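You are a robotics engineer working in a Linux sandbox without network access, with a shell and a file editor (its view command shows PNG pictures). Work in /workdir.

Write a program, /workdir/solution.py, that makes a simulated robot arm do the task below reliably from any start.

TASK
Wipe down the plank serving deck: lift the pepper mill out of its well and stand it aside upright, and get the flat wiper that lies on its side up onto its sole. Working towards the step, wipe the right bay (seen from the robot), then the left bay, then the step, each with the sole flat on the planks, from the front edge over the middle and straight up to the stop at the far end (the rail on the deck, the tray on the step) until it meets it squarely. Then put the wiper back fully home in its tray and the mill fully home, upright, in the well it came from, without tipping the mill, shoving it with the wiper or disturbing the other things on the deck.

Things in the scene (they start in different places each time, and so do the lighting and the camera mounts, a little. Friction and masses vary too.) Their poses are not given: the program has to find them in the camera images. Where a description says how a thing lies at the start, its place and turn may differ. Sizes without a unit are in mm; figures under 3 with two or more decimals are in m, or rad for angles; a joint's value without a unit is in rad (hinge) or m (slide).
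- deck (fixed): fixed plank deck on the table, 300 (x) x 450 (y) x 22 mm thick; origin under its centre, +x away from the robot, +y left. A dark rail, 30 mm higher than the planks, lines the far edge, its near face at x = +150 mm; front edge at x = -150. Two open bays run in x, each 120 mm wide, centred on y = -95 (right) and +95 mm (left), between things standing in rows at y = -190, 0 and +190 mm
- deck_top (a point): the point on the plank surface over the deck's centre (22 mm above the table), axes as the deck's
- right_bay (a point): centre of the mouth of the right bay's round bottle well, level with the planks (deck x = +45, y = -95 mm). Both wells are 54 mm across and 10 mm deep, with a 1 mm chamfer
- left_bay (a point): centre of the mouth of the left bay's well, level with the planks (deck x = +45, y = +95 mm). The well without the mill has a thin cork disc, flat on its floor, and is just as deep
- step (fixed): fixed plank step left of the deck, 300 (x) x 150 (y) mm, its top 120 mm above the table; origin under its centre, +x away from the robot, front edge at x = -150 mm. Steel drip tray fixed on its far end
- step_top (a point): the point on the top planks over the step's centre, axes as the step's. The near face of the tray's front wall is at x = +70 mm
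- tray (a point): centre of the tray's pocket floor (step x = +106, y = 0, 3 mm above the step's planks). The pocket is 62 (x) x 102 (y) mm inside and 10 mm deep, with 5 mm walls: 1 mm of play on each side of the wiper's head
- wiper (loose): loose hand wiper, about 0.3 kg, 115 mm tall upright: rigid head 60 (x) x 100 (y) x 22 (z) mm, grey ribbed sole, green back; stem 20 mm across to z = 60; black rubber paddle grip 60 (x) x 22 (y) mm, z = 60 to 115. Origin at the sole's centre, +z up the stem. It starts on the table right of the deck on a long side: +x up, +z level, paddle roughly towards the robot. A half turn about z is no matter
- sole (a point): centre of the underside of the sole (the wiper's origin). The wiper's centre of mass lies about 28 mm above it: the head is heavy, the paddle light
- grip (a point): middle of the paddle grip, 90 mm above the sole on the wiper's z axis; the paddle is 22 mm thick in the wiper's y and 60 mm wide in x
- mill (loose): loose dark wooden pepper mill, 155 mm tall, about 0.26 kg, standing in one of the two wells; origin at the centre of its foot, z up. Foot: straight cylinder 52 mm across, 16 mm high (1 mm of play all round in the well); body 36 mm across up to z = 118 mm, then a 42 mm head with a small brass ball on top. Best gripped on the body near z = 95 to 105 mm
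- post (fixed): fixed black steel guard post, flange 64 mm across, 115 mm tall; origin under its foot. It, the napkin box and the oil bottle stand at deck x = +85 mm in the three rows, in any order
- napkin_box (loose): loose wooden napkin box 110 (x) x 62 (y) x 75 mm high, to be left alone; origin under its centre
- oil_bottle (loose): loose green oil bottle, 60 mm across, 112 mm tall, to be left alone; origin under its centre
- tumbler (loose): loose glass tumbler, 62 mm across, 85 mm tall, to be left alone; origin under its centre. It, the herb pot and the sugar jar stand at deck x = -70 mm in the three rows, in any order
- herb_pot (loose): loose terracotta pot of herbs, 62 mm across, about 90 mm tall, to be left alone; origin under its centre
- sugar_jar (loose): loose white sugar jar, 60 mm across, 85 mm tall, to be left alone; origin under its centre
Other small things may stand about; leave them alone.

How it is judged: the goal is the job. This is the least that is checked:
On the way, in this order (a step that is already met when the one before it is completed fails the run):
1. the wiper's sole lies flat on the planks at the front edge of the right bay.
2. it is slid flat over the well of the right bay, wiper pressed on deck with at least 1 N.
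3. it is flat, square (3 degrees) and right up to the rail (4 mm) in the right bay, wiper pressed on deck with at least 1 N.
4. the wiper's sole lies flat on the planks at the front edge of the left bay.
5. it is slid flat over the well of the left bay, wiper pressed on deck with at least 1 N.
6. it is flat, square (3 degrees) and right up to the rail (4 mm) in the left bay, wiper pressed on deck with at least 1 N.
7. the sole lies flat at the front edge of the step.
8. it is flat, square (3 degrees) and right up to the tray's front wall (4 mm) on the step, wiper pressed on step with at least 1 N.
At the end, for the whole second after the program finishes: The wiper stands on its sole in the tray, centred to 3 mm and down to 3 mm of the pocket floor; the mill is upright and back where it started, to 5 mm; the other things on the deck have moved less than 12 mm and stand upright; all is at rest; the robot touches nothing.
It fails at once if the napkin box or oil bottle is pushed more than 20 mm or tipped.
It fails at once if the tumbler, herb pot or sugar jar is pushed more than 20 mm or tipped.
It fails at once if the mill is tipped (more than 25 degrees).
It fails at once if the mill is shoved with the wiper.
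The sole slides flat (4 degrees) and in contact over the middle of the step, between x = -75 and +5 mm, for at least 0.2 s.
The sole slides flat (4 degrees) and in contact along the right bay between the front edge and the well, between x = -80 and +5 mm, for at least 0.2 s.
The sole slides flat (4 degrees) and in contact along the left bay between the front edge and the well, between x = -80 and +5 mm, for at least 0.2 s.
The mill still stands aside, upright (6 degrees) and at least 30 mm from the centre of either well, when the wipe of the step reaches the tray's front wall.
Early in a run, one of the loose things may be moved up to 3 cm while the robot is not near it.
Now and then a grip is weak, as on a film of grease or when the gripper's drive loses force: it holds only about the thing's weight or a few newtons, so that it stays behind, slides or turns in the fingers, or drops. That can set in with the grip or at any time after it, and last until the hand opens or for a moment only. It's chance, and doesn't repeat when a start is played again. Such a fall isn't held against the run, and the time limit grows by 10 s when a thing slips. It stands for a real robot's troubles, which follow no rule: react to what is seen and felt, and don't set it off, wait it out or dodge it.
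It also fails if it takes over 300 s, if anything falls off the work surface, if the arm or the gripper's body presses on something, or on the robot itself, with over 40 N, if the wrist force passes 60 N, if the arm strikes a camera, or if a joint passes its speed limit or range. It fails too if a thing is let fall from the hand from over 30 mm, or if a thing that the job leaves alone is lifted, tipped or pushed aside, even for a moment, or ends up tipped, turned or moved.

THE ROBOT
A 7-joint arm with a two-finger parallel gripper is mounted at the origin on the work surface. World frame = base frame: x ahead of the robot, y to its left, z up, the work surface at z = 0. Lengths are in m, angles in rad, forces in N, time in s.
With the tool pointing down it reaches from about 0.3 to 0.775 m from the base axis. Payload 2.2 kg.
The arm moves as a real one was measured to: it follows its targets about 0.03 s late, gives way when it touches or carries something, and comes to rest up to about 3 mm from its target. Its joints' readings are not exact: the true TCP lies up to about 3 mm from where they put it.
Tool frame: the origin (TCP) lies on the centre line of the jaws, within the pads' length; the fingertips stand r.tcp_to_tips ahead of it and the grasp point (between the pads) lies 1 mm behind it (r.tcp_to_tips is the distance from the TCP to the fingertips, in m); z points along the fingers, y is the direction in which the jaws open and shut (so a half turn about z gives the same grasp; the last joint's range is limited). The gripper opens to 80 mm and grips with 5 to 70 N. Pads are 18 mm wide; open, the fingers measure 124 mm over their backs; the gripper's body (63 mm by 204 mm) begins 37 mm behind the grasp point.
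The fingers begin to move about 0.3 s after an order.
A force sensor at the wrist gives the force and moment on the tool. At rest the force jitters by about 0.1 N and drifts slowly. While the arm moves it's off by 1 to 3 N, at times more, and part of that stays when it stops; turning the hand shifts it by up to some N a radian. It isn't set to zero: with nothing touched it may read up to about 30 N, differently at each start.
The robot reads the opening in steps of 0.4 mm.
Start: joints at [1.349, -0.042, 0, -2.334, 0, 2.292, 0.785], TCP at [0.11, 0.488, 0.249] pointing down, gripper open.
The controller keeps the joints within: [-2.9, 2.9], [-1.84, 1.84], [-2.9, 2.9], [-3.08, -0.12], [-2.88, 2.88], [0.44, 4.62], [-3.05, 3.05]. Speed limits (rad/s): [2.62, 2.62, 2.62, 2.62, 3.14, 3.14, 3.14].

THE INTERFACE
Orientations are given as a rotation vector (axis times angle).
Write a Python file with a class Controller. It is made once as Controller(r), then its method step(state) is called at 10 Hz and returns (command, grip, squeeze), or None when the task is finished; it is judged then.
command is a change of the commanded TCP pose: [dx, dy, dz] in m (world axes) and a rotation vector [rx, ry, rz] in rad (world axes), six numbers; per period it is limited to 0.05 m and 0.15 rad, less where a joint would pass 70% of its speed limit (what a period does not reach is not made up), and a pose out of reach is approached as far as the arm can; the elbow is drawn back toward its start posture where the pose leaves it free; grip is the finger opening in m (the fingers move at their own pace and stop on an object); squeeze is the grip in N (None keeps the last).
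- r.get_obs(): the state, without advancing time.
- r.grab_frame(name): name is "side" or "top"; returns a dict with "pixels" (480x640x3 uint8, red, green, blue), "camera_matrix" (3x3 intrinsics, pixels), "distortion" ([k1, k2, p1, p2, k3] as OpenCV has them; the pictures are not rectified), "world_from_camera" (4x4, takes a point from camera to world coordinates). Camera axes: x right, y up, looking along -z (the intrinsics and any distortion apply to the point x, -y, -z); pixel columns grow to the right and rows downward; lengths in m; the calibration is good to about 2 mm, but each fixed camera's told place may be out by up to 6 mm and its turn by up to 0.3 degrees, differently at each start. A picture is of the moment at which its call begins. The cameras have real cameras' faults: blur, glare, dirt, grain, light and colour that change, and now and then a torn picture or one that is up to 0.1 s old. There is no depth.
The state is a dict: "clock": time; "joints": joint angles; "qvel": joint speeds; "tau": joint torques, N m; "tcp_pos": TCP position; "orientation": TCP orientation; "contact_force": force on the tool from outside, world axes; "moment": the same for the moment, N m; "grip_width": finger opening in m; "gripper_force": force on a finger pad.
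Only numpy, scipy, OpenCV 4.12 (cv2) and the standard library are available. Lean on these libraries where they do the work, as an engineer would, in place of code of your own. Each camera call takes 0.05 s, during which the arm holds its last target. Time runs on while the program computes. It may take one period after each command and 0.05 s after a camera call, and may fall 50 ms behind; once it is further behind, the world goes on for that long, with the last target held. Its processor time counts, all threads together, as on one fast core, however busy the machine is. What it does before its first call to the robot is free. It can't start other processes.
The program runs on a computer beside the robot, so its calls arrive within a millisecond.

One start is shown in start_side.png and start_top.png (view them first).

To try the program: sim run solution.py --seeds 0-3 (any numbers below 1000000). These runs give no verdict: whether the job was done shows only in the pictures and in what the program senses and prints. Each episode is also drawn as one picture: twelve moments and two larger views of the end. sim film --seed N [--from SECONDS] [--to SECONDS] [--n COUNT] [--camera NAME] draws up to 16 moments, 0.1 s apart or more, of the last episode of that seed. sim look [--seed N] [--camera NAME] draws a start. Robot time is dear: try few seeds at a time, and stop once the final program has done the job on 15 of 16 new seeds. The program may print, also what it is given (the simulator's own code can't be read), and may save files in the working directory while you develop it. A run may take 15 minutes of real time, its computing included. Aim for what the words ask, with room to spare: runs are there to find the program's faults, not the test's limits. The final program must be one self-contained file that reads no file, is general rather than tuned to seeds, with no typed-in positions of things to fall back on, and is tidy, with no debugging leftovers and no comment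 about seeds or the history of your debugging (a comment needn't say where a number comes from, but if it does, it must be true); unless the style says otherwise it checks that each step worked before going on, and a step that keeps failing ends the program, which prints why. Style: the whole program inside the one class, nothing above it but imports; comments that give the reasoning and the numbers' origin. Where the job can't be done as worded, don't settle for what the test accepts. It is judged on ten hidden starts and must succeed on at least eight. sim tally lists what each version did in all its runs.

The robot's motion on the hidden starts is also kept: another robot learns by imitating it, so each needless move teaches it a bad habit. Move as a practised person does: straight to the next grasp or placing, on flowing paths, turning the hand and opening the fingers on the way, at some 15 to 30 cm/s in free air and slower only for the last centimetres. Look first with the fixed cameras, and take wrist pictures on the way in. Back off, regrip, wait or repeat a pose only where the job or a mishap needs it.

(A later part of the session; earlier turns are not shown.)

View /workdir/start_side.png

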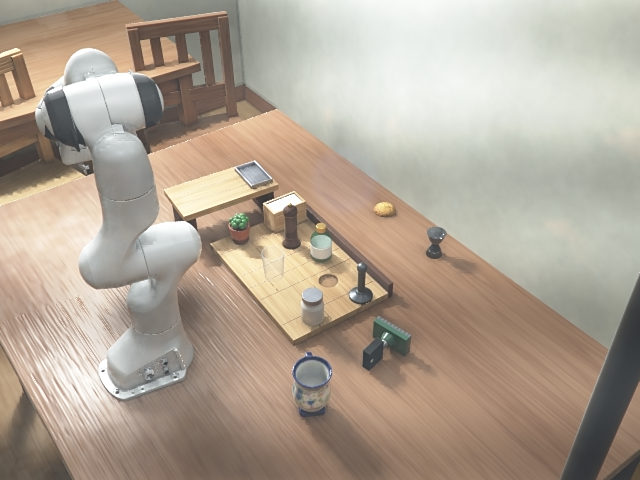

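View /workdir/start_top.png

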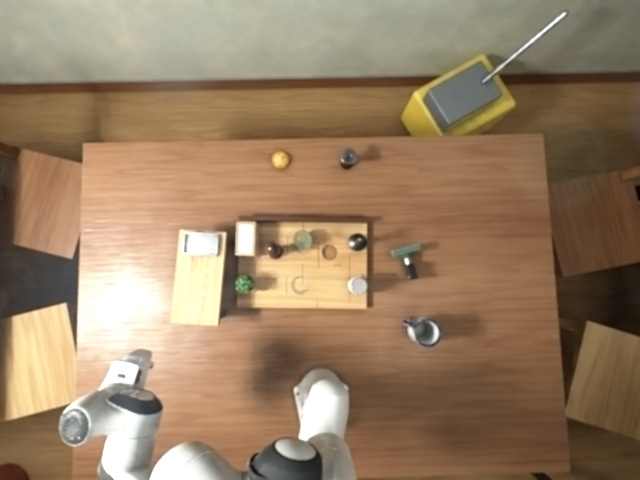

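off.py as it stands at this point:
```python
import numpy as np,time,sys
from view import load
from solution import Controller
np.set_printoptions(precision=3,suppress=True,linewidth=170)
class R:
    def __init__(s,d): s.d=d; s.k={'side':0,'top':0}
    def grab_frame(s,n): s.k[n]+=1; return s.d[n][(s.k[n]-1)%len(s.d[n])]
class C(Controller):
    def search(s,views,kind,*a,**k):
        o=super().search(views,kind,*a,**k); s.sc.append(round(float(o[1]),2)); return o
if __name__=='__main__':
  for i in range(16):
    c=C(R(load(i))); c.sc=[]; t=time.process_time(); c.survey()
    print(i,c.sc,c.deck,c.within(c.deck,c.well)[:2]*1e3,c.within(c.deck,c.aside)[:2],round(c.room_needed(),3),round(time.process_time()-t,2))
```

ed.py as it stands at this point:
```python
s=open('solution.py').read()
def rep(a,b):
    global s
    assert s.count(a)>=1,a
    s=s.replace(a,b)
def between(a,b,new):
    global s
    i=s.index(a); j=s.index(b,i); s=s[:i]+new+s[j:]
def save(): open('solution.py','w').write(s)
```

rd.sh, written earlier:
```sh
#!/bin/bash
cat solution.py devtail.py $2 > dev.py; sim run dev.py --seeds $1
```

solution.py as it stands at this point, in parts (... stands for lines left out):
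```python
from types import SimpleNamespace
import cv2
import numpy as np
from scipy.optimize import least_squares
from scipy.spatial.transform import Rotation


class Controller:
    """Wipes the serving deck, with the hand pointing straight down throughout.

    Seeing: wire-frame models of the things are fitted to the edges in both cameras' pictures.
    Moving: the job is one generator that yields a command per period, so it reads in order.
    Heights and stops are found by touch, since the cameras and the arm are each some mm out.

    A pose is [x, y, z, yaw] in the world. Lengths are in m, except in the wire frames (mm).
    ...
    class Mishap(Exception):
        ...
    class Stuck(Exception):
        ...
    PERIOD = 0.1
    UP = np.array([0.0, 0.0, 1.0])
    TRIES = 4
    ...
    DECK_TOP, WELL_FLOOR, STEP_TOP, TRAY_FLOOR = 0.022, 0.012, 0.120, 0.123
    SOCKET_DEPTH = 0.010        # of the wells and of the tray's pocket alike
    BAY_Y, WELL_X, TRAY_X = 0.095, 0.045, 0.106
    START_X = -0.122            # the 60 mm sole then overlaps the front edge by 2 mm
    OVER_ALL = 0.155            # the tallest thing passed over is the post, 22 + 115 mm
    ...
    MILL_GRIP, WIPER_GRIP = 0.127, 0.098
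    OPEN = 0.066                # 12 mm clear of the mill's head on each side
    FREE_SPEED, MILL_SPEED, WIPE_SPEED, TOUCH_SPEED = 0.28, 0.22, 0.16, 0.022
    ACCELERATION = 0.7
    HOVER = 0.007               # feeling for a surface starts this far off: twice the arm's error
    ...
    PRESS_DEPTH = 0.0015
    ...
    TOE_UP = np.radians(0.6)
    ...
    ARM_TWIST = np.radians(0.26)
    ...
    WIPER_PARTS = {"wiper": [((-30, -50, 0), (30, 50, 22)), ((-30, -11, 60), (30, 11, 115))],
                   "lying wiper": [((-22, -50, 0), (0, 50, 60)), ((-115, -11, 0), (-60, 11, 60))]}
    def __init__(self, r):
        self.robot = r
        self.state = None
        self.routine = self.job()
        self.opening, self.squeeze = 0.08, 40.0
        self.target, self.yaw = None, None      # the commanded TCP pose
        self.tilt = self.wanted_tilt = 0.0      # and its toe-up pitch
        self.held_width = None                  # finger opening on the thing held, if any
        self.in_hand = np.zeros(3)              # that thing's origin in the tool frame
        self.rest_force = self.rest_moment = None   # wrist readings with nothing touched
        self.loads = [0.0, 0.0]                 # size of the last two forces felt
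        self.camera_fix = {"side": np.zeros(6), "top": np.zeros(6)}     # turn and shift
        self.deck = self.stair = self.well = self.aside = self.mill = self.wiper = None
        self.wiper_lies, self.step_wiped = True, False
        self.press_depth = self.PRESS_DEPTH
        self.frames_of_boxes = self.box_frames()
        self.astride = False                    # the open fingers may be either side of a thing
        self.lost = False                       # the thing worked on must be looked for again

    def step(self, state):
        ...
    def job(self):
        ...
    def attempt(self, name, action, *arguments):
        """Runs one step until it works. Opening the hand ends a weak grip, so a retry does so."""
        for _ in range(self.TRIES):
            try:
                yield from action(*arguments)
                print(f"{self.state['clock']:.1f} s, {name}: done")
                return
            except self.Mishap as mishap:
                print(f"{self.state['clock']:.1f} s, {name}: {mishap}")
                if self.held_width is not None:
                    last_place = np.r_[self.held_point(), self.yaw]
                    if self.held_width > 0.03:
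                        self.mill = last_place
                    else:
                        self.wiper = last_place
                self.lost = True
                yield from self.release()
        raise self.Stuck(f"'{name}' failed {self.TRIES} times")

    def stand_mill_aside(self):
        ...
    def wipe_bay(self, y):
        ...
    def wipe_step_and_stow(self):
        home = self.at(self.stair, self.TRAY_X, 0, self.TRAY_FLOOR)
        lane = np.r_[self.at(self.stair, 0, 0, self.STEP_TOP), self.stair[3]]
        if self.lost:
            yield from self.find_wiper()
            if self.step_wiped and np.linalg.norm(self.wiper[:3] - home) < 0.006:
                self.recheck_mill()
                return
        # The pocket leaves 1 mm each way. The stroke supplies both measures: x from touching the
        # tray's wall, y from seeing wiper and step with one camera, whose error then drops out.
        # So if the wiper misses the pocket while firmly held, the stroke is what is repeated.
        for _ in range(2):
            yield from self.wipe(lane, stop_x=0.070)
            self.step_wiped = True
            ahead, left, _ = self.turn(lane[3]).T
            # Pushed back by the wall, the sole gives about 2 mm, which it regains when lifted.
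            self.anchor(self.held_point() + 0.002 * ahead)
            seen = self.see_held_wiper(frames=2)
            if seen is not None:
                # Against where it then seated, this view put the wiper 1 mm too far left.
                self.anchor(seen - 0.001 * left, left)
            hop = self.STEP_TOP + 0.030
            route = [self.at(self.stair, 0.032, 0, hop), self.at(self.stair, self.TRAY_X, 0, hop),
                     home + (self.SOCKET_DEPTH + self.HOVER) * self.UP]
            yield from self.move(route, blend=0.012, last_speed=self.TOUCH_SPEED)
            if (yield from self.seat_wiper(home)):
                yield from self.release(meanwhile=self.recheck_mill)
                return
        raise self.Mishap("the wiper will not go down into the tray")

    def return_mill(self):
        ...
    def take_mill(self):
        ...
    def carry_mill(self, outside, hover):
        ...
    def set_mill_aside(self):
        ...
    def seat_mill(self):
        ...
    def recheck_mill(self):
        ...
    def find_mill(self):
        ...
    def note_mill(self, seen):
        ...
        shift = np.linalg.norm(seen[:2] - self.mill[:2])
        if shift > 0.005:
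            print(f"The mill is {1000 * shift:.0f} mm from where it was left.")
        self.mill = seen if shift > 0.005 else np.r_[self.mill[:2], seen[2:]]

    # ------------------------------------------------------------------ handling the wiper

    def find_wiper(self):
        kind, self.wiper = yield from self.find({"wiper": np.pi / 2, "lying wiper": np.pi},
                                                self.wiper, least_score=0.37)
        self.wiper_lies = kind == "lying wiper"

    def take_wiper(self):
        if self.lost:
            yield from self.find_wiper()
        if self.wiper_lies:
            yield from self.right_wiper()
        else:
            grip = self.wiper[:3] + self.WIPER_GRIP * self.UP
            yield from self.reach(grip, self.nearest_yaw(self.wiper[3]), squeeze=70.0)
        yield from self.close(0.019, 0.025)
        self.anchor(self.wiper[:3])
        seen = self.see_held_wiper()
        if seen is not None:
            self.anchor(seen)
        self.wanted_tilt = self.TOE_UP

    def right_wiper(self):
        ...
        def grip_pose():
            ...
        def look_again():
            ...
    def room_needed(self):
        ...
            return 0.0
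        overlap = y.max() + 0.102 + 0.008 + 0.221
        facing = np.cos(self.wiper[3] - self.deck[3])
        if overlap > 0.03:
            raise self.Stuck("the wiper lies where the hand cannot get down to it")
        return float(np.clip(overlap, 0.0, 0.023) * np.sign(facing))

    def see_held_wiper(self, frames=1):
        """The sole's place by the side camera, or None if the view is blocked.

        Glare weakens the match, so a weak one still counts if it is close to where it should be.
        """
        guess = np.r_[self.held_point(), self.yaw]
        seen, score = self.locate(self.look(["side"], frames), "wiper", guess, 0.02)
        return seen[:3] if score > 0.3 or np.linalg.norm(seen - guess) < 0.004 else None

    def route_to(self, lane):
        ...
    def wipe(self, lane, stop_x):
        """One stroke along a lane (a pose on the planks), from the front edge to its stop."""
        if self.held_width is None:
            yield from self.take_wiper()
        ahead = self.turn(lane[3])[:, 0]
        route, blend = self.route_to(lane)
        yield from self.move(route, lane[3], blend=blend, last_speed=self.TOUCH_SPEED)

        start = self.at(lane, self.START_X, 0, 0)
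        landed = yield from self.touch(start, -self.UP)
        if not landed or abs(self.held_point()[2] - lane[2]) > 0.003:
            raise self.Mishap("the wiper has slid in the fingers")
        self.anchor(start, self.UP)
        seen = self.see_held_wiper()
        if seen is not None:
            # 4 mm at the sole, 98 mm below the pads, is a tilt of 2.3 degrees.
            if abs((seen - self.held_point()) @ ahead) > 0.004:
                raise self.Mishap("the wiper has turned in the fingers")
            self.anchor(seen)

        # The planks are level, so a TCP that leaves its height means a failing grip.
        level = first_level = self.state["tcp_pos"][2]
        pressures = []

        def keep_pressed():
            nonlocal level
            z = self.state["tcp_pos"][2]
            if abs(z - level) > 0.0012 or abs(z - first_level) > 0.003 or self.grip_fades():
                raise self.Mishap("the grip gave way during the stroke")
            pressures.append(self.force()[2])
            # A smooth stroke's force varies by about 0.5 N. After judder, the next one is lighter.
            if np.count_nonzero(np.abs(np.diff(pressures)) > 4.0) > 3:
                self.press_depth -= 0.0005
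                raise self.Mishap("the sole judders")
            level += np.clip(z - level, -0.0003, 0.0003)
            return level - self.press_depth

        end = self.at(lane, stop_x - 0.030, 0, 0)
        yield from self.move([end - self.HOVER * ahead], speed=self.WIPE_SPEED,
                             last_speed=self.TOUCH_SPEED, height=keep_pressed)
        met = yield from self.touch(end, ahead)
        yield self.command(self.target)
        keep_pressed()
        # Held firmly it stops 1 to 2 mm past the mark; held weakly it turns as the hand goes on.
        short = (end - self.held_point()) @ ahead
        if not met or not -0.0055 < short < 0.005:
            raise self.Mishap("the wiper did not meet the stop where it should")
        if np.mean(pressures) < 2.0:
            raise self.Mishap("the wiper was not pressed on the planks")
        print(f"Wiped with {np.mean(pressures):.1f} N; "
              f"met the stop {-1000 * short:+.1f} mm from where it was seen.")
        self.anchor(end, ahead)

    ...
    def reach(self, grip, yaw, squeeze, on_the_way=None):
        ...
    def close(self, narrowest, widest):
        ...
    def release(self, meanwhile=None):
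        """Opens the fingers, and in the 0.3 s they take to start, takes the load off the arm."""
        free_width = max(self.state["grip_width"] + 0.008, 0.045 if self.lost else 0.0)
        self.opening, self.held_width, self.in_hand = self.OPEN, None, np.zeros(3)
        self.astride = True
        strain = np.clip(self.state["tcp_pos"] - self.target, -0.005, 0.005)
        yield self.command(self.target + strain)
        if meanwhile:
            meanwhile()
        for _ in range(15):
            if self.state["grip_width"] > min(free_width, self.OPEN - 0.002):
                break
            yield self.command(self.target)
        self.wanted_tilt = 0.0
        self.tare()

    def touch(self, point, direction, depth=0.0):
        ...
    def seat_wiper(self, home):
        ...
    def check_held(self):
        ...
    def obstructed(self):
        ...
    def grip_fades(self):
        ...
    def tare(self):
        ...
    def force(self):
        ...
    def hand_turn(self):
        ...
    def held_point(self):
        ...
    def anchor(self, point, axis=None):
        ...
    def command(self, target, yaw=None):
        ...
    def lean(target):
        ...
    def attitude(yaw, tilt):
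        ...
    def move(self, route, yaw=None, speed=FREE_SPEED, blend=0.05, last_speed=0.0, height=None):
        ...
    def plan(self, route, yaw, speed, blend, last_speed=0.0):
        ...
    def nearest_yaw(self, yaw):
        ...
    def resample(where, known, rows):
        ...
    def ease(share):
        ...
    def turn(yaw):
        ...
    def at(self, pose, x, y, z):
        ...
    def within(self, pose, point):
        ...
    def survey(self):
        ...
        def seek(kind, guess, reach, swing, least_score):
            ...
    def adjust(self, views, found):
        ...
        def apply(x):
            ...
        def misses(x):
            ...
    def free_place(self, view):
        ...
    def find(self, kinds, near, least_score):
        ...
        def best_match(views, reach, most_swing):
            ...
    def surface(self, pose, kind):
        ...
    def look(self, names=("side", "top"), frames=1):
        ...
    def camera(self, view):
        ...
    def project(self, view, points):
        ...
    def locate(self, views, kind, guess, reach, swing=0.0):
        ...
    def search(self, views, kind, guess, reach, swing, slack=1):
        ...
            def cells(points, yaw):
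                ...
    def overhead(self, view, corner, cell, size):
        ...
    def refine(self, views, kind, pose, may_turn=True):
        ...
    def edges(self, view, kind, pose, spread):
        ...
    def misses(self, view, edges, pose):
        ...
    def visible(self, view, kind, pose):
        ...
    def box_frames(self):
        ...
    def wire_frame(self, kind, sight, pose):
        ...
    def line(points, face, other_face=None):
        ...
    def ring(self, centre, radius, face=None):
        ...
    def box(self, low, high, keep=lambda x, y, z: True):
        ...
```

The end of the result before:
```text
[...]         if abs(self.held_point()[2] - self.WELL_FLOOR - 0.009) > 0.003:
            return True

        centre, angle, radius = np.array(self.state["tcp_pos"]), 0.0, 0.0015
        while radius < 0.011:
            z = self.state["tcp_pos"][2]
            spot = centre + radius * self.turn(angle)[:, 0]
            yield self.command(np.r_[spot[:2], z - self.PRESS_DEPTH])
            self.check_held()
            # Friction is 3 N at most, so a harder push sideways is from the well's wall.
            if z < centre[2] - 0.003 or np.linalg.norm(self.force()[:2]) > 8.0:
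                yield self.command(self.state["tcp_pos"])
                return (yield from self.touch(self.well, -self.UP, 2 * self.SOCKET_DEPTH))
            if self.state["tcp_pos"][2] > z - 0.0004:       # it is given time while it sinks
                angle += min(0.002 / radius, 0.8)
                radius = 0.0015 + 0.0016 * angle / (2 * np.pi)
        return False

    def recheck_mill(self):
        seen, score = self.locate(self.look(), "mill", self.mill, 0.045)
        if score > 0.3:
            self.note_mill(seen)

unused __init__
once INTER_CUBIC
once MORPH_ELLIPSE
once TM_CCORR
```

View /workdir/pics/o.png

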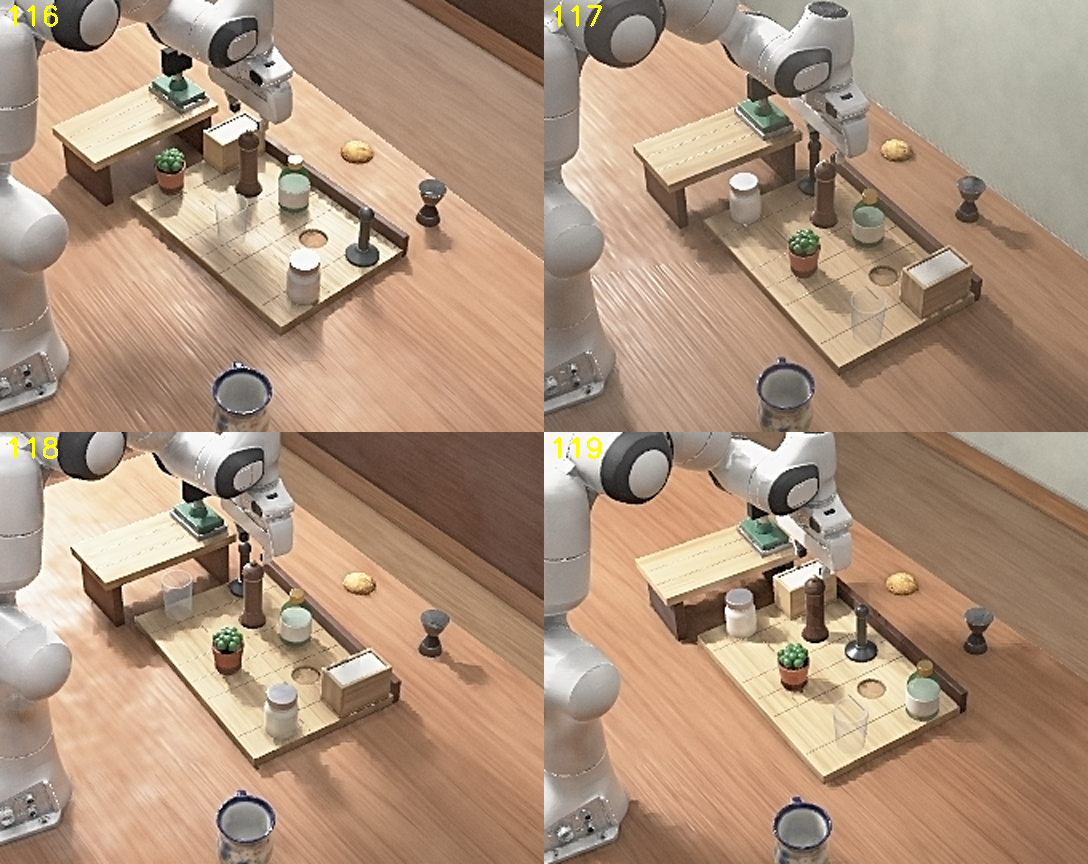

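```bash
cd /workdir && sim film --seed 118 --from 18.2 --to 24.5 --n 16 --camera side; sim film --seed 118 --from 27.8 --to 27.9 --n 1 --camera side;  sim film --seed 118 --from 33.2 --to 33.3 --n 1 --camera side; sim film --seed 118 --from 38.6 --to 42.2 --n 4 --camera side; python3 -c "
import cv2,glob
for f in sorted(glob.glob('pics/part_*_118.png')): print(f,cv2.imread(f).shape)"
```

```text
picture: /workdir/pics/part_4_118.png
picture: /workdir/pics/part_5_118.png
picture: /workdir/pics/part_6_118.png
picture: /workdir/pics/part_7_118.png
pics/part_4_118.png (900, 1200, 3)
pics/part_5_118.png (450, 1200, 3)
pics/part_6_118.png (450, 1200, 3)
pics/part_7_118.png (900, 1200, 3)
```

View /workdir/pics/part_4_118.png

```bash
cd /workdir && sim film --seed 118 --from 25.0 --to 33.2 --n 4 --camera side; sim film --seed 117 --from 25.2 --to 25.3 --n 1 --camera side; python3 -c "
import cv2,numpy as np,glob
a=[cv2.imread('pics/part_%d_118.png'%k)[:,:600] for k in (5,6)]+[cv2.imread('pics/part_7_118.png')[:450,:600],cv2.imread('pics/part_8_118.png')[:450,:600]]
a=[cv2.resize(x[130:330,200:440],None,fx=3.6,fy=3.6,interpolation=cv2.INTER_CUBIC) for x in a]
cv2.imwrite('pics/o.png',np.vstack([np.hstack(a[:2]),np.hstack(a[2:])]))"
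```

View /workdir/pics/o.png

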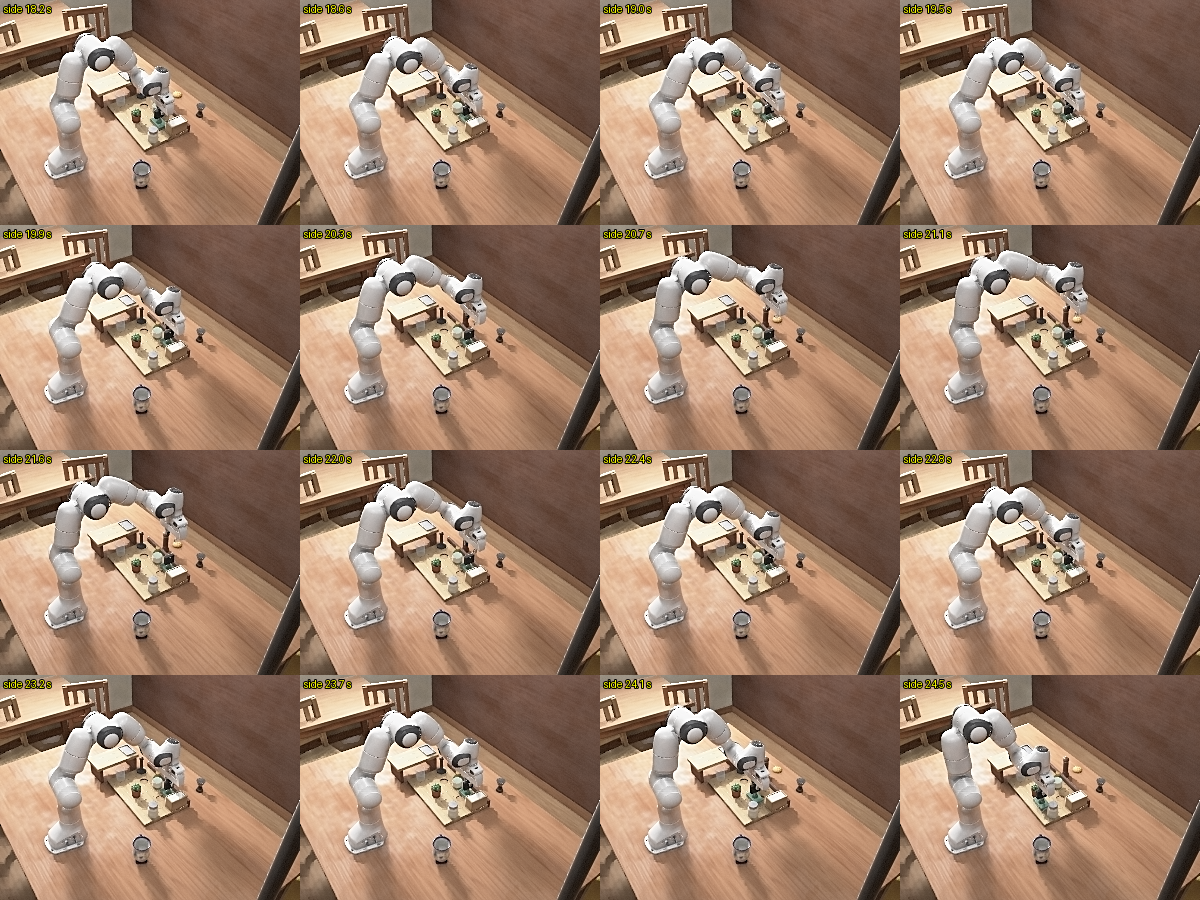

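```text
picture: /workdir/pics/part_8_118.png
picture: /workdir/pics/part_9_117.png
```

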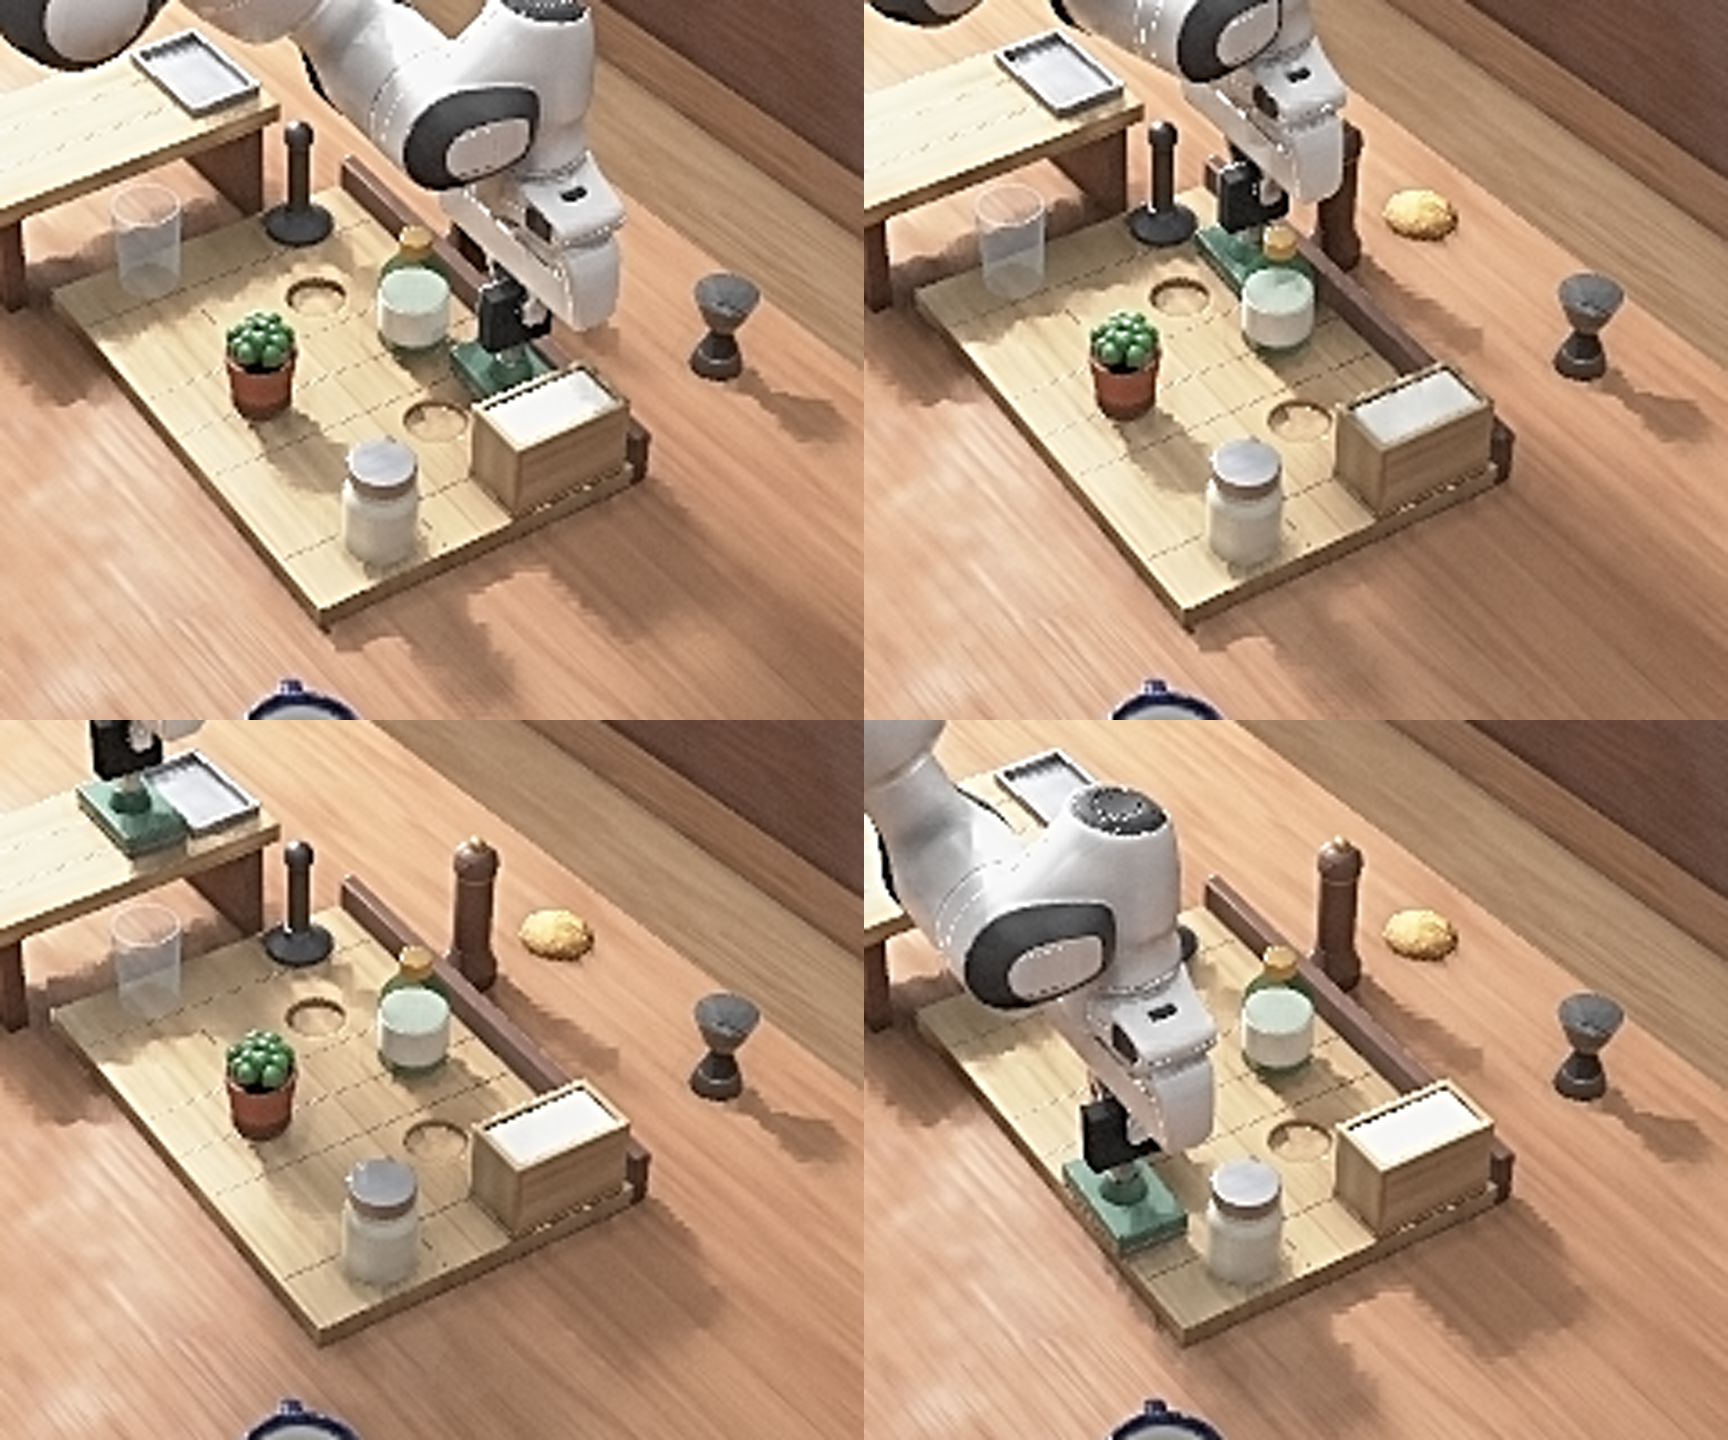

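```bash
cd /workdir && cat > f3.py <<'E'
Dev=Controller
class Controller(Dev):
    once=True
    def grip_fades(self):
        if self.once and self.held_width is not None and self.held_width<.03:
            p=self.within(self.deck,self.held_point())
            if p[0]>.10 and abs(p[1]+.095)<.01 and p[2]<.026: self.once=False; return True
        return super().grip_fades()
E
./rd.sh 118-118 f3.py | grep -v "drawn"; python3 pitch.py $(ls logs/*.pkl | tail -1)
```

```text
seed 118: ran (41.19 s, 0.99 s of it while the program computed)
  peaks (forces smoothed over 0.04 s; joint_speed as a share of its limit): {'wrist_N': 9.47, 'joint_speed': 0.41}
  printed:
       . deck [ 0.503  0.045  0.    -0.054] step [ 0.467  0.363  0.    -0.011] wiper [ 0.096 -0.37   0.   ] 0.17 well [0.045 0.095 0.012] aside [0.21  0.095 0.   ]
    7.7 s, mill aside: done
       . 9.5 lying wiper 1 score 0.77 d [-0.1 -0.   0.  -0.1] hand [0. 0. 0.]
       . 13.5 wiper 1 score 0.69 d [-0.8 -0.3  0.   0. ] hand [-4.3  0.9 97.6]
       . 16.9 wiper 1 score 0.55 d [0.5 0.6 0.  0. ] hand [-5.2  1.1 97.1]
       . tilt 0.60 stroke Fz 5.8 sd 0.3 min 5.3 mu 0.35 cop 2
    Wiped with 6.2 N; met the stop +1.3 mm from where it was seen.
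    19.5 s, right bay: done
       . 22.4 wiper 1 score 0.51 d [2.1 0.5 0.  0. ] hand [-5.9  0.5 97.1]
       . tilt 0.60 stroke Fz 5.5 sd 0.4 min 4.8 mu 0.34 cop -10
    Wiped with 5.9 N; met the stop +1.7 mm from where it was seen.
    25.1 s, left bay: done
       . 28.0 wiper 1 score 0.52 d [ 0.9 -0.1  0.   0. ] hand [-5.6 -0.1 97. ]
       . tilt 0.60 stroke Fz 5.9 sd 0.5 min 4.9 mu 0.35 cop -7
    Wiped with 6.2 N; met the stop +1.6 mm from where it was seen.
       . 30.1 wiper 1 score 0.59 d [-1.1 -0.7  0.   0. ] hand [-4.2  0.  97. ]
       . seat True 0.9 s [ 0.9 -0.1  0.5] [ 0.2 -1.2  7.3]
       . 32.4 mill 2 score 0.47 d [ 0.8 -0.   0.   0. ] hand [0. 0. 0.]
    32.8 s, step and tray: done
       . seat mill 2.7 s [ 1.4  0.6 -0.3] [-1.   0.1  4.8]
       . 39.8 mill 1 score 0.45 d [ 1.1 -1.8  0.   0. ] hand [0. 0. 0.]
    39.8 s, mill home: done
    Finished.
    logs/1799225310213067620.pkl q4min -2.86 q4max -1.40
1 run
13.5 wiper sole-tcp [ -5.15  -1.08 -97.56] dyaw,pitch [0.25 1.33] hand pitch -0.06 in step [ 149.63 -688.18    0.  ]
16.9 wiper sole-tcp [ -4.65  -0.48 -97.09] dyaw,pitch [-0.28  0.89] hand pitch -0.52 in step [ -83.89 -406.62   22.  ]
22.4 wiper sole-tcp [ -3.86   0.08 -97.11] dyaw,pitch [-0.99 -0.02] hand pitch -0.51 in step [ -74.29 -217.     22.  ]
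28.0 wiper sole-tcp [ -4.59  -0.04 -96.98] dyaw,pitch [0.64 1.02] hand pitch -0.40 in step [-120.5     0.04  120.  ]
30.1 wiper sole-tcp [ -5.27  -0.71 -96.97] dyaw,pitch [-1.12  0.07] hand pitch -0.24 in step [ 40.89  -1.07 120.58]
32.4 mill sole-tcp [ -5.08  -0.15 -97.52] dyaw,pitch [0.78 1.03] hand pitch -0.54 in step [106.18   1.6  123.  ]
```

```bash
cd /workdir && cat > f3.py <<'E'
Dev=Controller
class Controller(Dev):
    once=True
    def release(self,*a,**k):
        if self.held_width is not None and self.held_width<.03: self.once=False
        yield from super().release(*a,**k)
    def grip_fades(self):
        if self.once and self.held_width is not None and self.held_width<.03:
            p=self.within(self.deck,self.held_point())
            if p[0]>.10 and abs(p[1]+.095)<.01 and p[2]<.026: return True
        return super().grip_fades()
E
./rd.sh 118-118 f3.py | grep -v "drawn"; python3 pitch.py $(ls logs/*.pkl | tail -1)
```

```text
seed 118: ran (51.33 s, 1.33 s of it while the program computed)
  peaks (forces smoothed over 0.04 s; joint_speed as a share of its limit): {'wrist_N': 10.19, 'joint_speed': 0.41}
  printed:
       . deck [ 0.503  0.045  0.    -0.054] step [ 0.467  0.363  0.    -0.011] wiper [ 0.096 -0.37   0.   ] 0.17 well [0.045 0.095 0.012] aside [0.21  0.095 0.   ]
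    7.7 s, mill aside: done
       . 9.5 lying wiper 1 score 0.77 d [-0.1 -0.   0.  -0.2] hand [0. 0. 0.]
       . 13.5 wiper 1 score 0.69 d [-0.8 -0.3  0.   0. ] hand [-4.3  0.9 97.6]
       . 16.9 wiper 1 score 0.55 d [0.4 0.7 0.  0. ] hand [-5.1  1.1 97.1]
    18.7 s, right bay: the grip gave way during the stroke
       . 19.3 wiper 1 score 0.35 d [ 2.  -1.1  0.   4. ] hand [0. 0. 0.]
       . 19.3 wiper 1 score 0.35 d [19.  18.4  0.   2.2] hand [0. 0. 0.]
       . 19.3 lying wiper 1 score 0.27 d [29.9  8.5  0.  -4.5] hand [0. 0. 0.]
       . 19.3 lying wiper 1 score 0.26 d [46.4 28.4  0.  -4.3] hand [0. 0. 0.]
       . 21.0 wiper 1 score 0.48 d [ 1.7 -1.2  0.   4.9] hand [0. 0. 0.]
       . 21.0 wiper 1 score 0.48 d [18.4 18.2  0.   3.4] hand [0. 0. 0.]
       . 21.0 lying wiper 1 score 0.29 d [30.1  8.4  0.  -4.4] hand [0. 0. 0.]
       . 21.0 lying wiper 1 score 0.28 d [46.7 28.7  0.  -4.6] hand [0. 0. 0.]
       . 23.3 wiper 1 score 0.41 d [ 0.1 -0.5  0.   0. ] hand [ 0.4  1.  98.4]
       . 25.3 wiper 1 score 0.49 d [-3.4  1.5  0.   0. ] hand [ 0.4  1.5 98.1]
       . tilt 0.60 stroke Fz 5.9 sd 0.4 min 4.9 mu 0.31 cop -2
    Wiped with 6.4 N; met the stop -3.5 mm from where it was seen.
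    27.8 s, right bay: done
       . 30.7 wiper 1 score 0.44 d [-2.6  1.4  0.   0. ] hand [ 0.4  0.2 98.1]
       . tilt 0.60 stroke Fz 5.6 sd 0.5 min 5.0 mu 0.25 cop -26
    Wiped with 6.1 N; met the stop -3.1 mm from where it was seen.
    33.1 s, left bay: done
       . 36.0 wiper 1 score 0.52 d [-2.6 -0.9  0.   0. ] hand [ 0.9 -1.  98. ]
       . tilt 0.60 stroke Fz 5.9 sd 0.6 min 4.6 mu 0.31 cop -8
    Wiped with 6.1 N; met the stop -2.4 mm from where it was seen.
       . 38.0 wiper 1 score 0.54 d [-3.2 -1.3  0.   0. ] hand [ 2.6 -0.  98. ]
       . seat True 3.2 s [5.4 1.4 1.6] [-2.6 -2.   7.2]
       . 42.6 mill 2 score 0.47 d [ 0.8 -0.   0.   0. ] hand [0. 0. 0.]
    43.0 s, step and tray: done
       . seat mill 2.7 s [ 1.3  0.6 -0.3] [-1.2 -0.   4.9]
       . 50.0 mill 1 score 0.44 d [ 1.  -1.8  0.   0. ] hand [0. 0. 0.]
    50.0 s, mill home: done
    Finished.
    logs/1799225365055051971.pkl q4min -2.88 q4max -1.40
1 run
13.5 wiper sole-tcp [ -5.16  -1.09 -97.56] dyaw,pitch [0.32 1.42] hand pitch -0.06 in step [ 149.62 -688.18   -0.  ]
16.9 wiper sole-tcp [ -4.75  -0.36 -97.09] dyaw,pitch [-0.32  0.9 ] hand pitch -0.52 in step [ -84.  -406.5   22. ]
23.3 wiper sole-tcp [  0.43  -1.52 -98.43] dyaw,pitch [-0.39 -0.72] hand pitch 0.10 in step [ 143.31 -417.6    22.  ]
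25.3 wiper sole-tcp [ -0.18  -0.51 -98.09] dyaw,pitch [-3.46  0.53] hand pitch -0.50 in step [ -84.91 -406.26   22.  ]
30.7 wiper sole-tcp [ -2.2    0.99 -98.07] dyaw,pitch [-1.59  1.73] hand pitch -0.52 in step [ -78.75 -216.09   22.  ]
36.0 wiper sole-tcp [ -2.04   0.12 -97.96] dyaw,pitch [-2.98  0.72] hand pitch -0.42 in step [-124.21   -0.69  120.  ]
38.0 wiper sole-tcp [ -0.47  -1.43 -97.97] dyaw,pitch [-3.01  0.75] hand pitch -0.32 in step [ 38.9   -1.49 120.56]
42.6 mill sole-tcp [ -1.55   0.85 -99.57] dyaw,pitch [-0.18  0.64] hand pitch -0.12 in step [107.12   4.22 123.  ]
```

```bash
cd /workdir && cat > yawstat.py <<'E'
import pickle,glob,numpy as np
from solution import *
from off import R
np.set_printoptions(precision=1,suppress=True,linewidth=200)
A=[]
for fn in sorted(glob.glob('logs/*.pkl'))[-42:]:
  log,fr,info=pickle.load(open(fn,'rb')); o=[]
  for f in fr:
    if f[0]!='wiper' or len(f)<4 or f[1]['gripper_force']<50 or len(f[2]['side'])!=1: continue
    g=f[3][0]; c=Controller(R(f[2])); c.camera_fix=f[3][2]
    base=info['deck'] if g[2]<.1 else info['stair']
    if g[2]<.01 or c.within(base,g[:3])[0]>-.1: continue
    v=c.look(['side']); p,s=c.locate(v,'wiper',g,.02,.1); o.append((np.degrees(p[3]-g[3]),s))
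  if o: print(fn[-9:-4],np.array(o)[:,0],np.array(o)[:,1].round(2).tolist()); A+=[x[0] for x in o]
print(len(A),np.mean(A),np.std(A))
E
python3 yawstat.py
```

```text
56188 [ 0.  -0.2  0.3  0. ] [0.56, 0.57, 0.47, 0.54]
48595 [-0.5  0.6 -0.2] [0.43, 0.4, 0.47]
85841 [-0.4 -0.8 -0.3] [0.53, 0.44, 0.56]
42802 [0.5 0.2 0.1] [0.43, 0.42, 0.45]
60968 [-0.4 -0.5 -0.1] [0.54, 0.48, 0.66]
03576 [-0.2 -0.1 -0.3] [0.53, 0.5, 0.63]
75237 [-0.4 -0.7 -0.5] [0.49, 0.5, 0.63]
82166 [0.4 0.3 0.9] [0.46, 0.44, 0.53]
20222 [-0.5 -0.2  0.2] [0.54, 0.49, 0.64]
49501 [ 0.4  0.2 -0.7] [0.45, 0.44, 0.44]
90304 [-0.2 -0.2 -0.7] [0.54, 0.52, 0.61]
81290 [ 0.7  0.4 -0.3] [0.46, 0.46, 0.53]
42679 [ 0.  -0.2 -0.5] [0.54, 0.52, 0.61]
56699 [ 0.3  0.1 -0.4] [0.43, 0.4, 0.47]
21350 [-0.3  0.3  0.1] [0.54, 0.48, 0.63]
82042 [0.5 0.4 0.3] [0.47, 0.46, 0.53]
64468 [-0.1  0.3  0.1 -1.1] [0.48, 0.48, 0.42, 0.51]
49117 [-0.7  0.1 -0.8] [0.64, 0.51, 0.57]
32042 [-0.4  0.4 -0.5] [0.55, 0.51, 0.5]
59371 [ 0.  -0.3  0.5  1.3] [0.4, 0.36, 0.32, 0.36]
26930 [-0.   0.6 -0.2] [0.6, 0.56, 0.54]
99312 [-0.1  0.3 -0.5  0.1  0.2] [0.6, 0.6, 0.57, 0.61, 0.56]
38609 [-1.3 -0.6 -0.6] [0.46, 0.41, 0.51]
05115 [ 0.   0.5 -0.4] [0.61, 0.54, 0.61]
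24174 [-0.1  0.2  0.2 -0.3  0.1] [0.59, 0.61, 0.61, 0.57, 0.55]
19113 [-0.2 -0.2 -0.1] [0.6, 0.59, 0.56]
33100 [-0.2 -0.6 -0.7] [0.48, 0.4, 0.5]
82148 [-0.3  0.1  0.1 -0.3] [0.54, 0.58, 0.5, 0.5]
76710 [-0.1 -0.1 -1.4] [0.38, 0.36, 0.36]
39141 [-0.3 -0.1 -0.5] [0.54, 0.48, 0.49]
38478 [-0.2 -0.4 -0.6] [0.6, 0.56, 0.57]
43714 [-0.3 -0.  -0.8] [0.5, 0.41, 0.48]
53420 [-0.2 -1.2 -0.2] [0.57, 0.53, 0.52]
97247 [-0.2 -0.   0. ] [0.54, 0.5, 0.64]
14114 [ 0.3  0.3 -0.5] [0.46, 0.43, 0.48]
69936 [0.4 0.5 0.2] [0.47, 0.46, 0.54]
00393 [-0.1  0.1 -0.6] [0.53, 0.52, 0.62]
63771 [ 0.  -0.2 -0.1 -0.1] [0.57, 0.56, 0.51, 0.5]
53174 [-0.1 -0.3 -0.6] [0.55, 0.48, 0.49]
67620 [-0.5 -1.   0.1] [0.55, 0.51, 0.52]
51971 [-0.6 -4.2 -6.4 -3.7] [0.55, 0.55, 0.52, 0.52]
133 -0.2350880600591906 0.8275570741067446
```

```bash
cd /workdir && cp solution.py sol_v26.py && cat > e12.py <<'E'
from ed import *
between('''    def find_wiper(self):''','''    def take_wiper''','''    def find_wiper(self):
        kind, seen = yield from self.find({"wiper": np.pi / 2, "lying wiper": np.pi},
                                          self.wiper, least_score=0.37)
        # Half hidden in a bay, its yaw is seen up to 5 degrees wrong, and the pads hold the paddle
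        # askew rather than turn it. So if it stands about as it was left, that yaw is kept.
        if kind == "wiper" and np.abs((seen - self.wiper) * [1, 1, 0, 0.2]).max() < 0.025:
            seen[3] = self.wiper[3]
        self.wiper, self.wiper_lies = seen, kind == "lying wiper"

''')
rep('''np.r_[self.held_point(), self.yaw]
                    if self.held_width > 0.03''','''np.r_[self.held_point(), self.yaw + self.skew]
                    if self.held_width > 0.03''')
rep('''        self.rest_force = self.rest_moment = None ''','''        self.skew = 0.0                         # and its yaw in the fingers, if seen to be askew
        self.rest_force = self.rest_moment = None ''')
rep('''        self.astride = True
''','''        self.astride, self.skew = True, 0.0
''')
rep('''        if seen is not None:
            self.anchor(seen)
        self.wanted_tilt''','''        if seen is not None:
            self.anchor(seen[:3])
        self.wanted_tilt''')
rep("self.anchor(seen - 0.001 * left, left)","self.anchor(seen[:3] - 0.001 * left, left)")
rep("def see_held_wiper(self, frames=1):","def see_held_wiper(self, frames=1, swing=0.0):")
rep("The sole's place by the side camera","The wiper's pose by the side camera")
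rep('''"wiper", guess, 0.02)
        return seen[:3] if score > 0.3 or np.linalg.norm(seen - guess) < 0.004 else None''','''"wiper", guess, 0.02, swing)
        return seen if score > 0.3 or np.linalg.norm((seen - guess)[:2]) < 0.004 else None''')
between('''        seen = self.see_held_wiper()
        if seen is not None:
            # 4 mm''','''        # The planks are level''','''        seen = self.see_held_wiper(swing=0.1)
        if seen is not None:
            # Here in the open its yaw is seen to about half a degree.
            if abs(seen[3] - self.yaw) > np.radians(2.0):
                self.skew = seen[3] - self.yaw
                raise self.Mishap("the wiper is held askew")
            # 4 mm at the sole, 98 mm below the pads, is a tilt of 2.3 degrees.
            if abs((seen[:3] - self.held_point()) @ ahead) > 0.004:
                raise self.Mishap("the wiper has turned in the fingers")
            self.anchor(seen[:3])

''')
rep("not -0.0055 < short < 0.005","not -0.0055 < short < 0.003")
rep('''"""Wipes the serving deck, with the hand pointing straight down throughout.''','''"""Wipes the serving deck, with the hand pointing down throughout.''')
save()
E
python3 e12.py; awk 'length>100{print FILENAME": "FNR": "length}' solution.py
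(cat solution.py devtail.py f3.py) > dev_A.py
(cat solution.py devtail.py f3.py; cat <<'E'
    spoil=True
    def find_wiper(self):
        yield from super().find_wiper()
        if self.spoil: self.wiper[3]+=.08; self.spoil=False
E
) > dev_B.py
sim run dev_A.py --seeds 118 > out_A.txt & sim run dev_B.py --seeds 111 > out_B.txt; wait; grep -hv "drawn\|lying" out_A.txt out_B.txt
```

```text
seed 118: ran (49.65 s, 1.35 s of it while the program computed)
  peaks (forces smoothed over 0.04 s; joint_speed as a share of its limit): {'wrist_N': 9.48, 'joint_speed': 0.41}
  printed:
       . deck [ 0.503  0.045  0.    -0.054] step [ 0.467  0.363  0.    -0.011] wiper [ 0.096 -0.37   0.   ] 0.17 well [0.045 0.095 0.012] aside [0.21  0.095 0.   ]
    7.7 s, mill aside: done
       . 13.6 wiper 1 score 0.69 d [-0.8 -0.3  0.   0. ] hand [-4.3  0.9 97.6]
       . 16.9 wiper 1 score 0.55 d [ 0.5  0.6  0.  -0.5] hand [-5.1  1.1 97.1]
    18.8 s, right bay: the grip gave way during the stroke
       . 19.4 wiper 1 score 0.35 d [ 1.8 -1.9  0.   0.1] hand [0. 0. 0.]
       . 19.4 wiper 1 score 0.35 d [18.3 18.2  0.   0.3] hand [0. 0. 0.]
       . 21.0 wiper 1 score 0.48 d [ 1.8 -0.9  0.   4.3] hand [0. 0. 0.]
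       . 21.0 wiper 1 score 0.48 d [18.5 18.4  0.   2.9] hand [0. 0. 0.]
       . 23.3 wiper 1 score 0.39 d [-0.   0.1  0.   0. ] hand [ 0.5  0.8 98.4]
       . 25.4 wiper 1 score 0.53 d [-0.8  0.5  0.  -0.3] hand [ 0.5  0.7 98.1]
       . tilt 0.60 stroke Fz 5.8 sd 0.4 min 4.9 mu 0.32 cop -10
    Wiped with 6.3 N; met the stop +1.5 mm from where it was seen.
    28.0 s, right bay: done
       . 30.9 wiper 1 score 0.49 d [ 2.   0.2  0.  -0.8] hand [-1.9  0.3 98.1]
       . tilt 0.60 stroke Fz 5.5 sd 0.5 min 4.6 mu 0.31 cop -21
    Wiped with 6.0 N; met the stop +1.7 mm from where it was seen.
    33.5 s, left bay: done
       . 36.5 wiper 1 score 0.50 d [ 0.8 -0.   0.   0.1] hand [-1.6 -0.  98. ]
       . tilt 0.60 stroke Fz 6.4 sd 0.6 min 5.6 mu 0.31 cop -9
    Wiped with 6.6 N; met the stop +1.5 mm from where it was seen.
       . 38.6 wiper 1 score 0.59 d [-1.4 -0.8  0.   0. ] hand [-0.3 -0.  98. ]
       . seat True 0.9 s [ 0.9 -0.   0.5] [ 0.2 -1.1  6.9]
       . 40.9 mill 2 score 0.46 d [ 0.7 -0.   0.   0. ] hand [0. 0. 0.]
    41.3 s, step and tray: done
       . seat mill 2.7 s [ 1.4  0.6 -0.3] [-1.1 -0.1  5.2]
       . 48.3 mill 1 score 0.44 d [ 1.1 -1.9  0.   0. ] hand [0. 0. 0.]
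    48.3 s, mill home: done
    Finished.
    logs/1799225495124875139.pkl q4min -2.87 q4max -1.40
1 run
seed 111: ran (48.08 s, 1.08 s of it while the program computed)
  peaks (forces smoothed over 0.04 s; joint_speed as a share of its limit): {'wrist_N': 13.36, 'joint_speed': 0.41}
  printed:
       . deck [ 0.43  -0.016  0.     0.038] step [0.377 0.3   0.    0.084] wiper [ 0.062 -0.361  0.   ] -0.02 well [ 0.045 -0.095  0.012] aside [ 0.21  -0.105  0.   ]
    8.2 s, mill aside: done
    12.1 s, right bay: the wiper jammed or slipped on its way up
       . 12.9 wiper 1 score 0.15 d [-11.1  21.8   0.   -0.1] hand [0. 0. 0.]
    The wiper has moved to [ 0.508 -0.376].
       . 17.6 wiper 1 score 0.72 d [ 0.6 -0.3  0.   0. ] hand [-4.5  1.2 97.6]
    18.1 s, right bay: the grip went weak at the lift
       . 18.7 wiper 1 score 0.73 d [-0.3  0.4  0.  -0.1] hand [0. 0. 0.]
       . 19.9 wiper 1 score 0.72 d [ 0.2 -0.1  0.   0. ] hand [-0.   1.6 98.3]
       . 23.2 wiper 1 score 0.62 d [-0.3  0.4  0.  -0.2] hand [ 0.1  1.7 97.8]
       . tilt 0.60 stroke Fz 6.3 sd 0.4 min 5.5 mu 0.35 cop -2
    Wiped with 6.8 N; met the stop +1.2 mm from where it was seen.
    25.8 s, right bay: done
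       . 28.7 wiper 1 score 0.53 d [1.  1.4 0.  0. ] hand [-1.4  1.3 97.7]
       . tilt 0.60 stroke Fz 6.7 sd 0.6 min 5.6 mu 0.35 cop 1
    Wiped with 7.5 N; met the stop +1.3 mm from where it was seen.
    31.4 s, left bay: done
       . 34.3 wiper 1 score 0.58 d [ 0.6  0.4  0.  -0.1] hand [-1.6 -0.1 97.5]
       . tilt 0.60 stroke Fz 7.3 sd 0.6 min 6.3 mu 0.33 cop 6
    Wiped with 7.6 N; met the stop +1.6 mm from where it was seen.
       . 36.4 wiper 1 score 0.61 d [-0.4 -0.8  0.   0. ] hand [-0.6 -0.5 97.5]
       . seat True 0.9 s [ 1.  -0.2  0.5] [-0.4 -0.8  7.3]
       . 38.7 mill 2 score 0.48 d [-0.4 -0.8  0.   0. ] hand [0. 0. 0.]
    39.1 s, step and tray: done
       . seat mill 2.7 s [ 1.7 -0.1 -0.1] [-1.4  0.4  6. ]
       . 46.7 mill 1 score 0.52 d [-0.  -1.9  0.   0. ] hand [0. 0. 0.]
    46.7 s, mill home: done
    Finished.
    logs/1799225503226347632.pkl q4min -3.03 q4max -1.78
1 run
```

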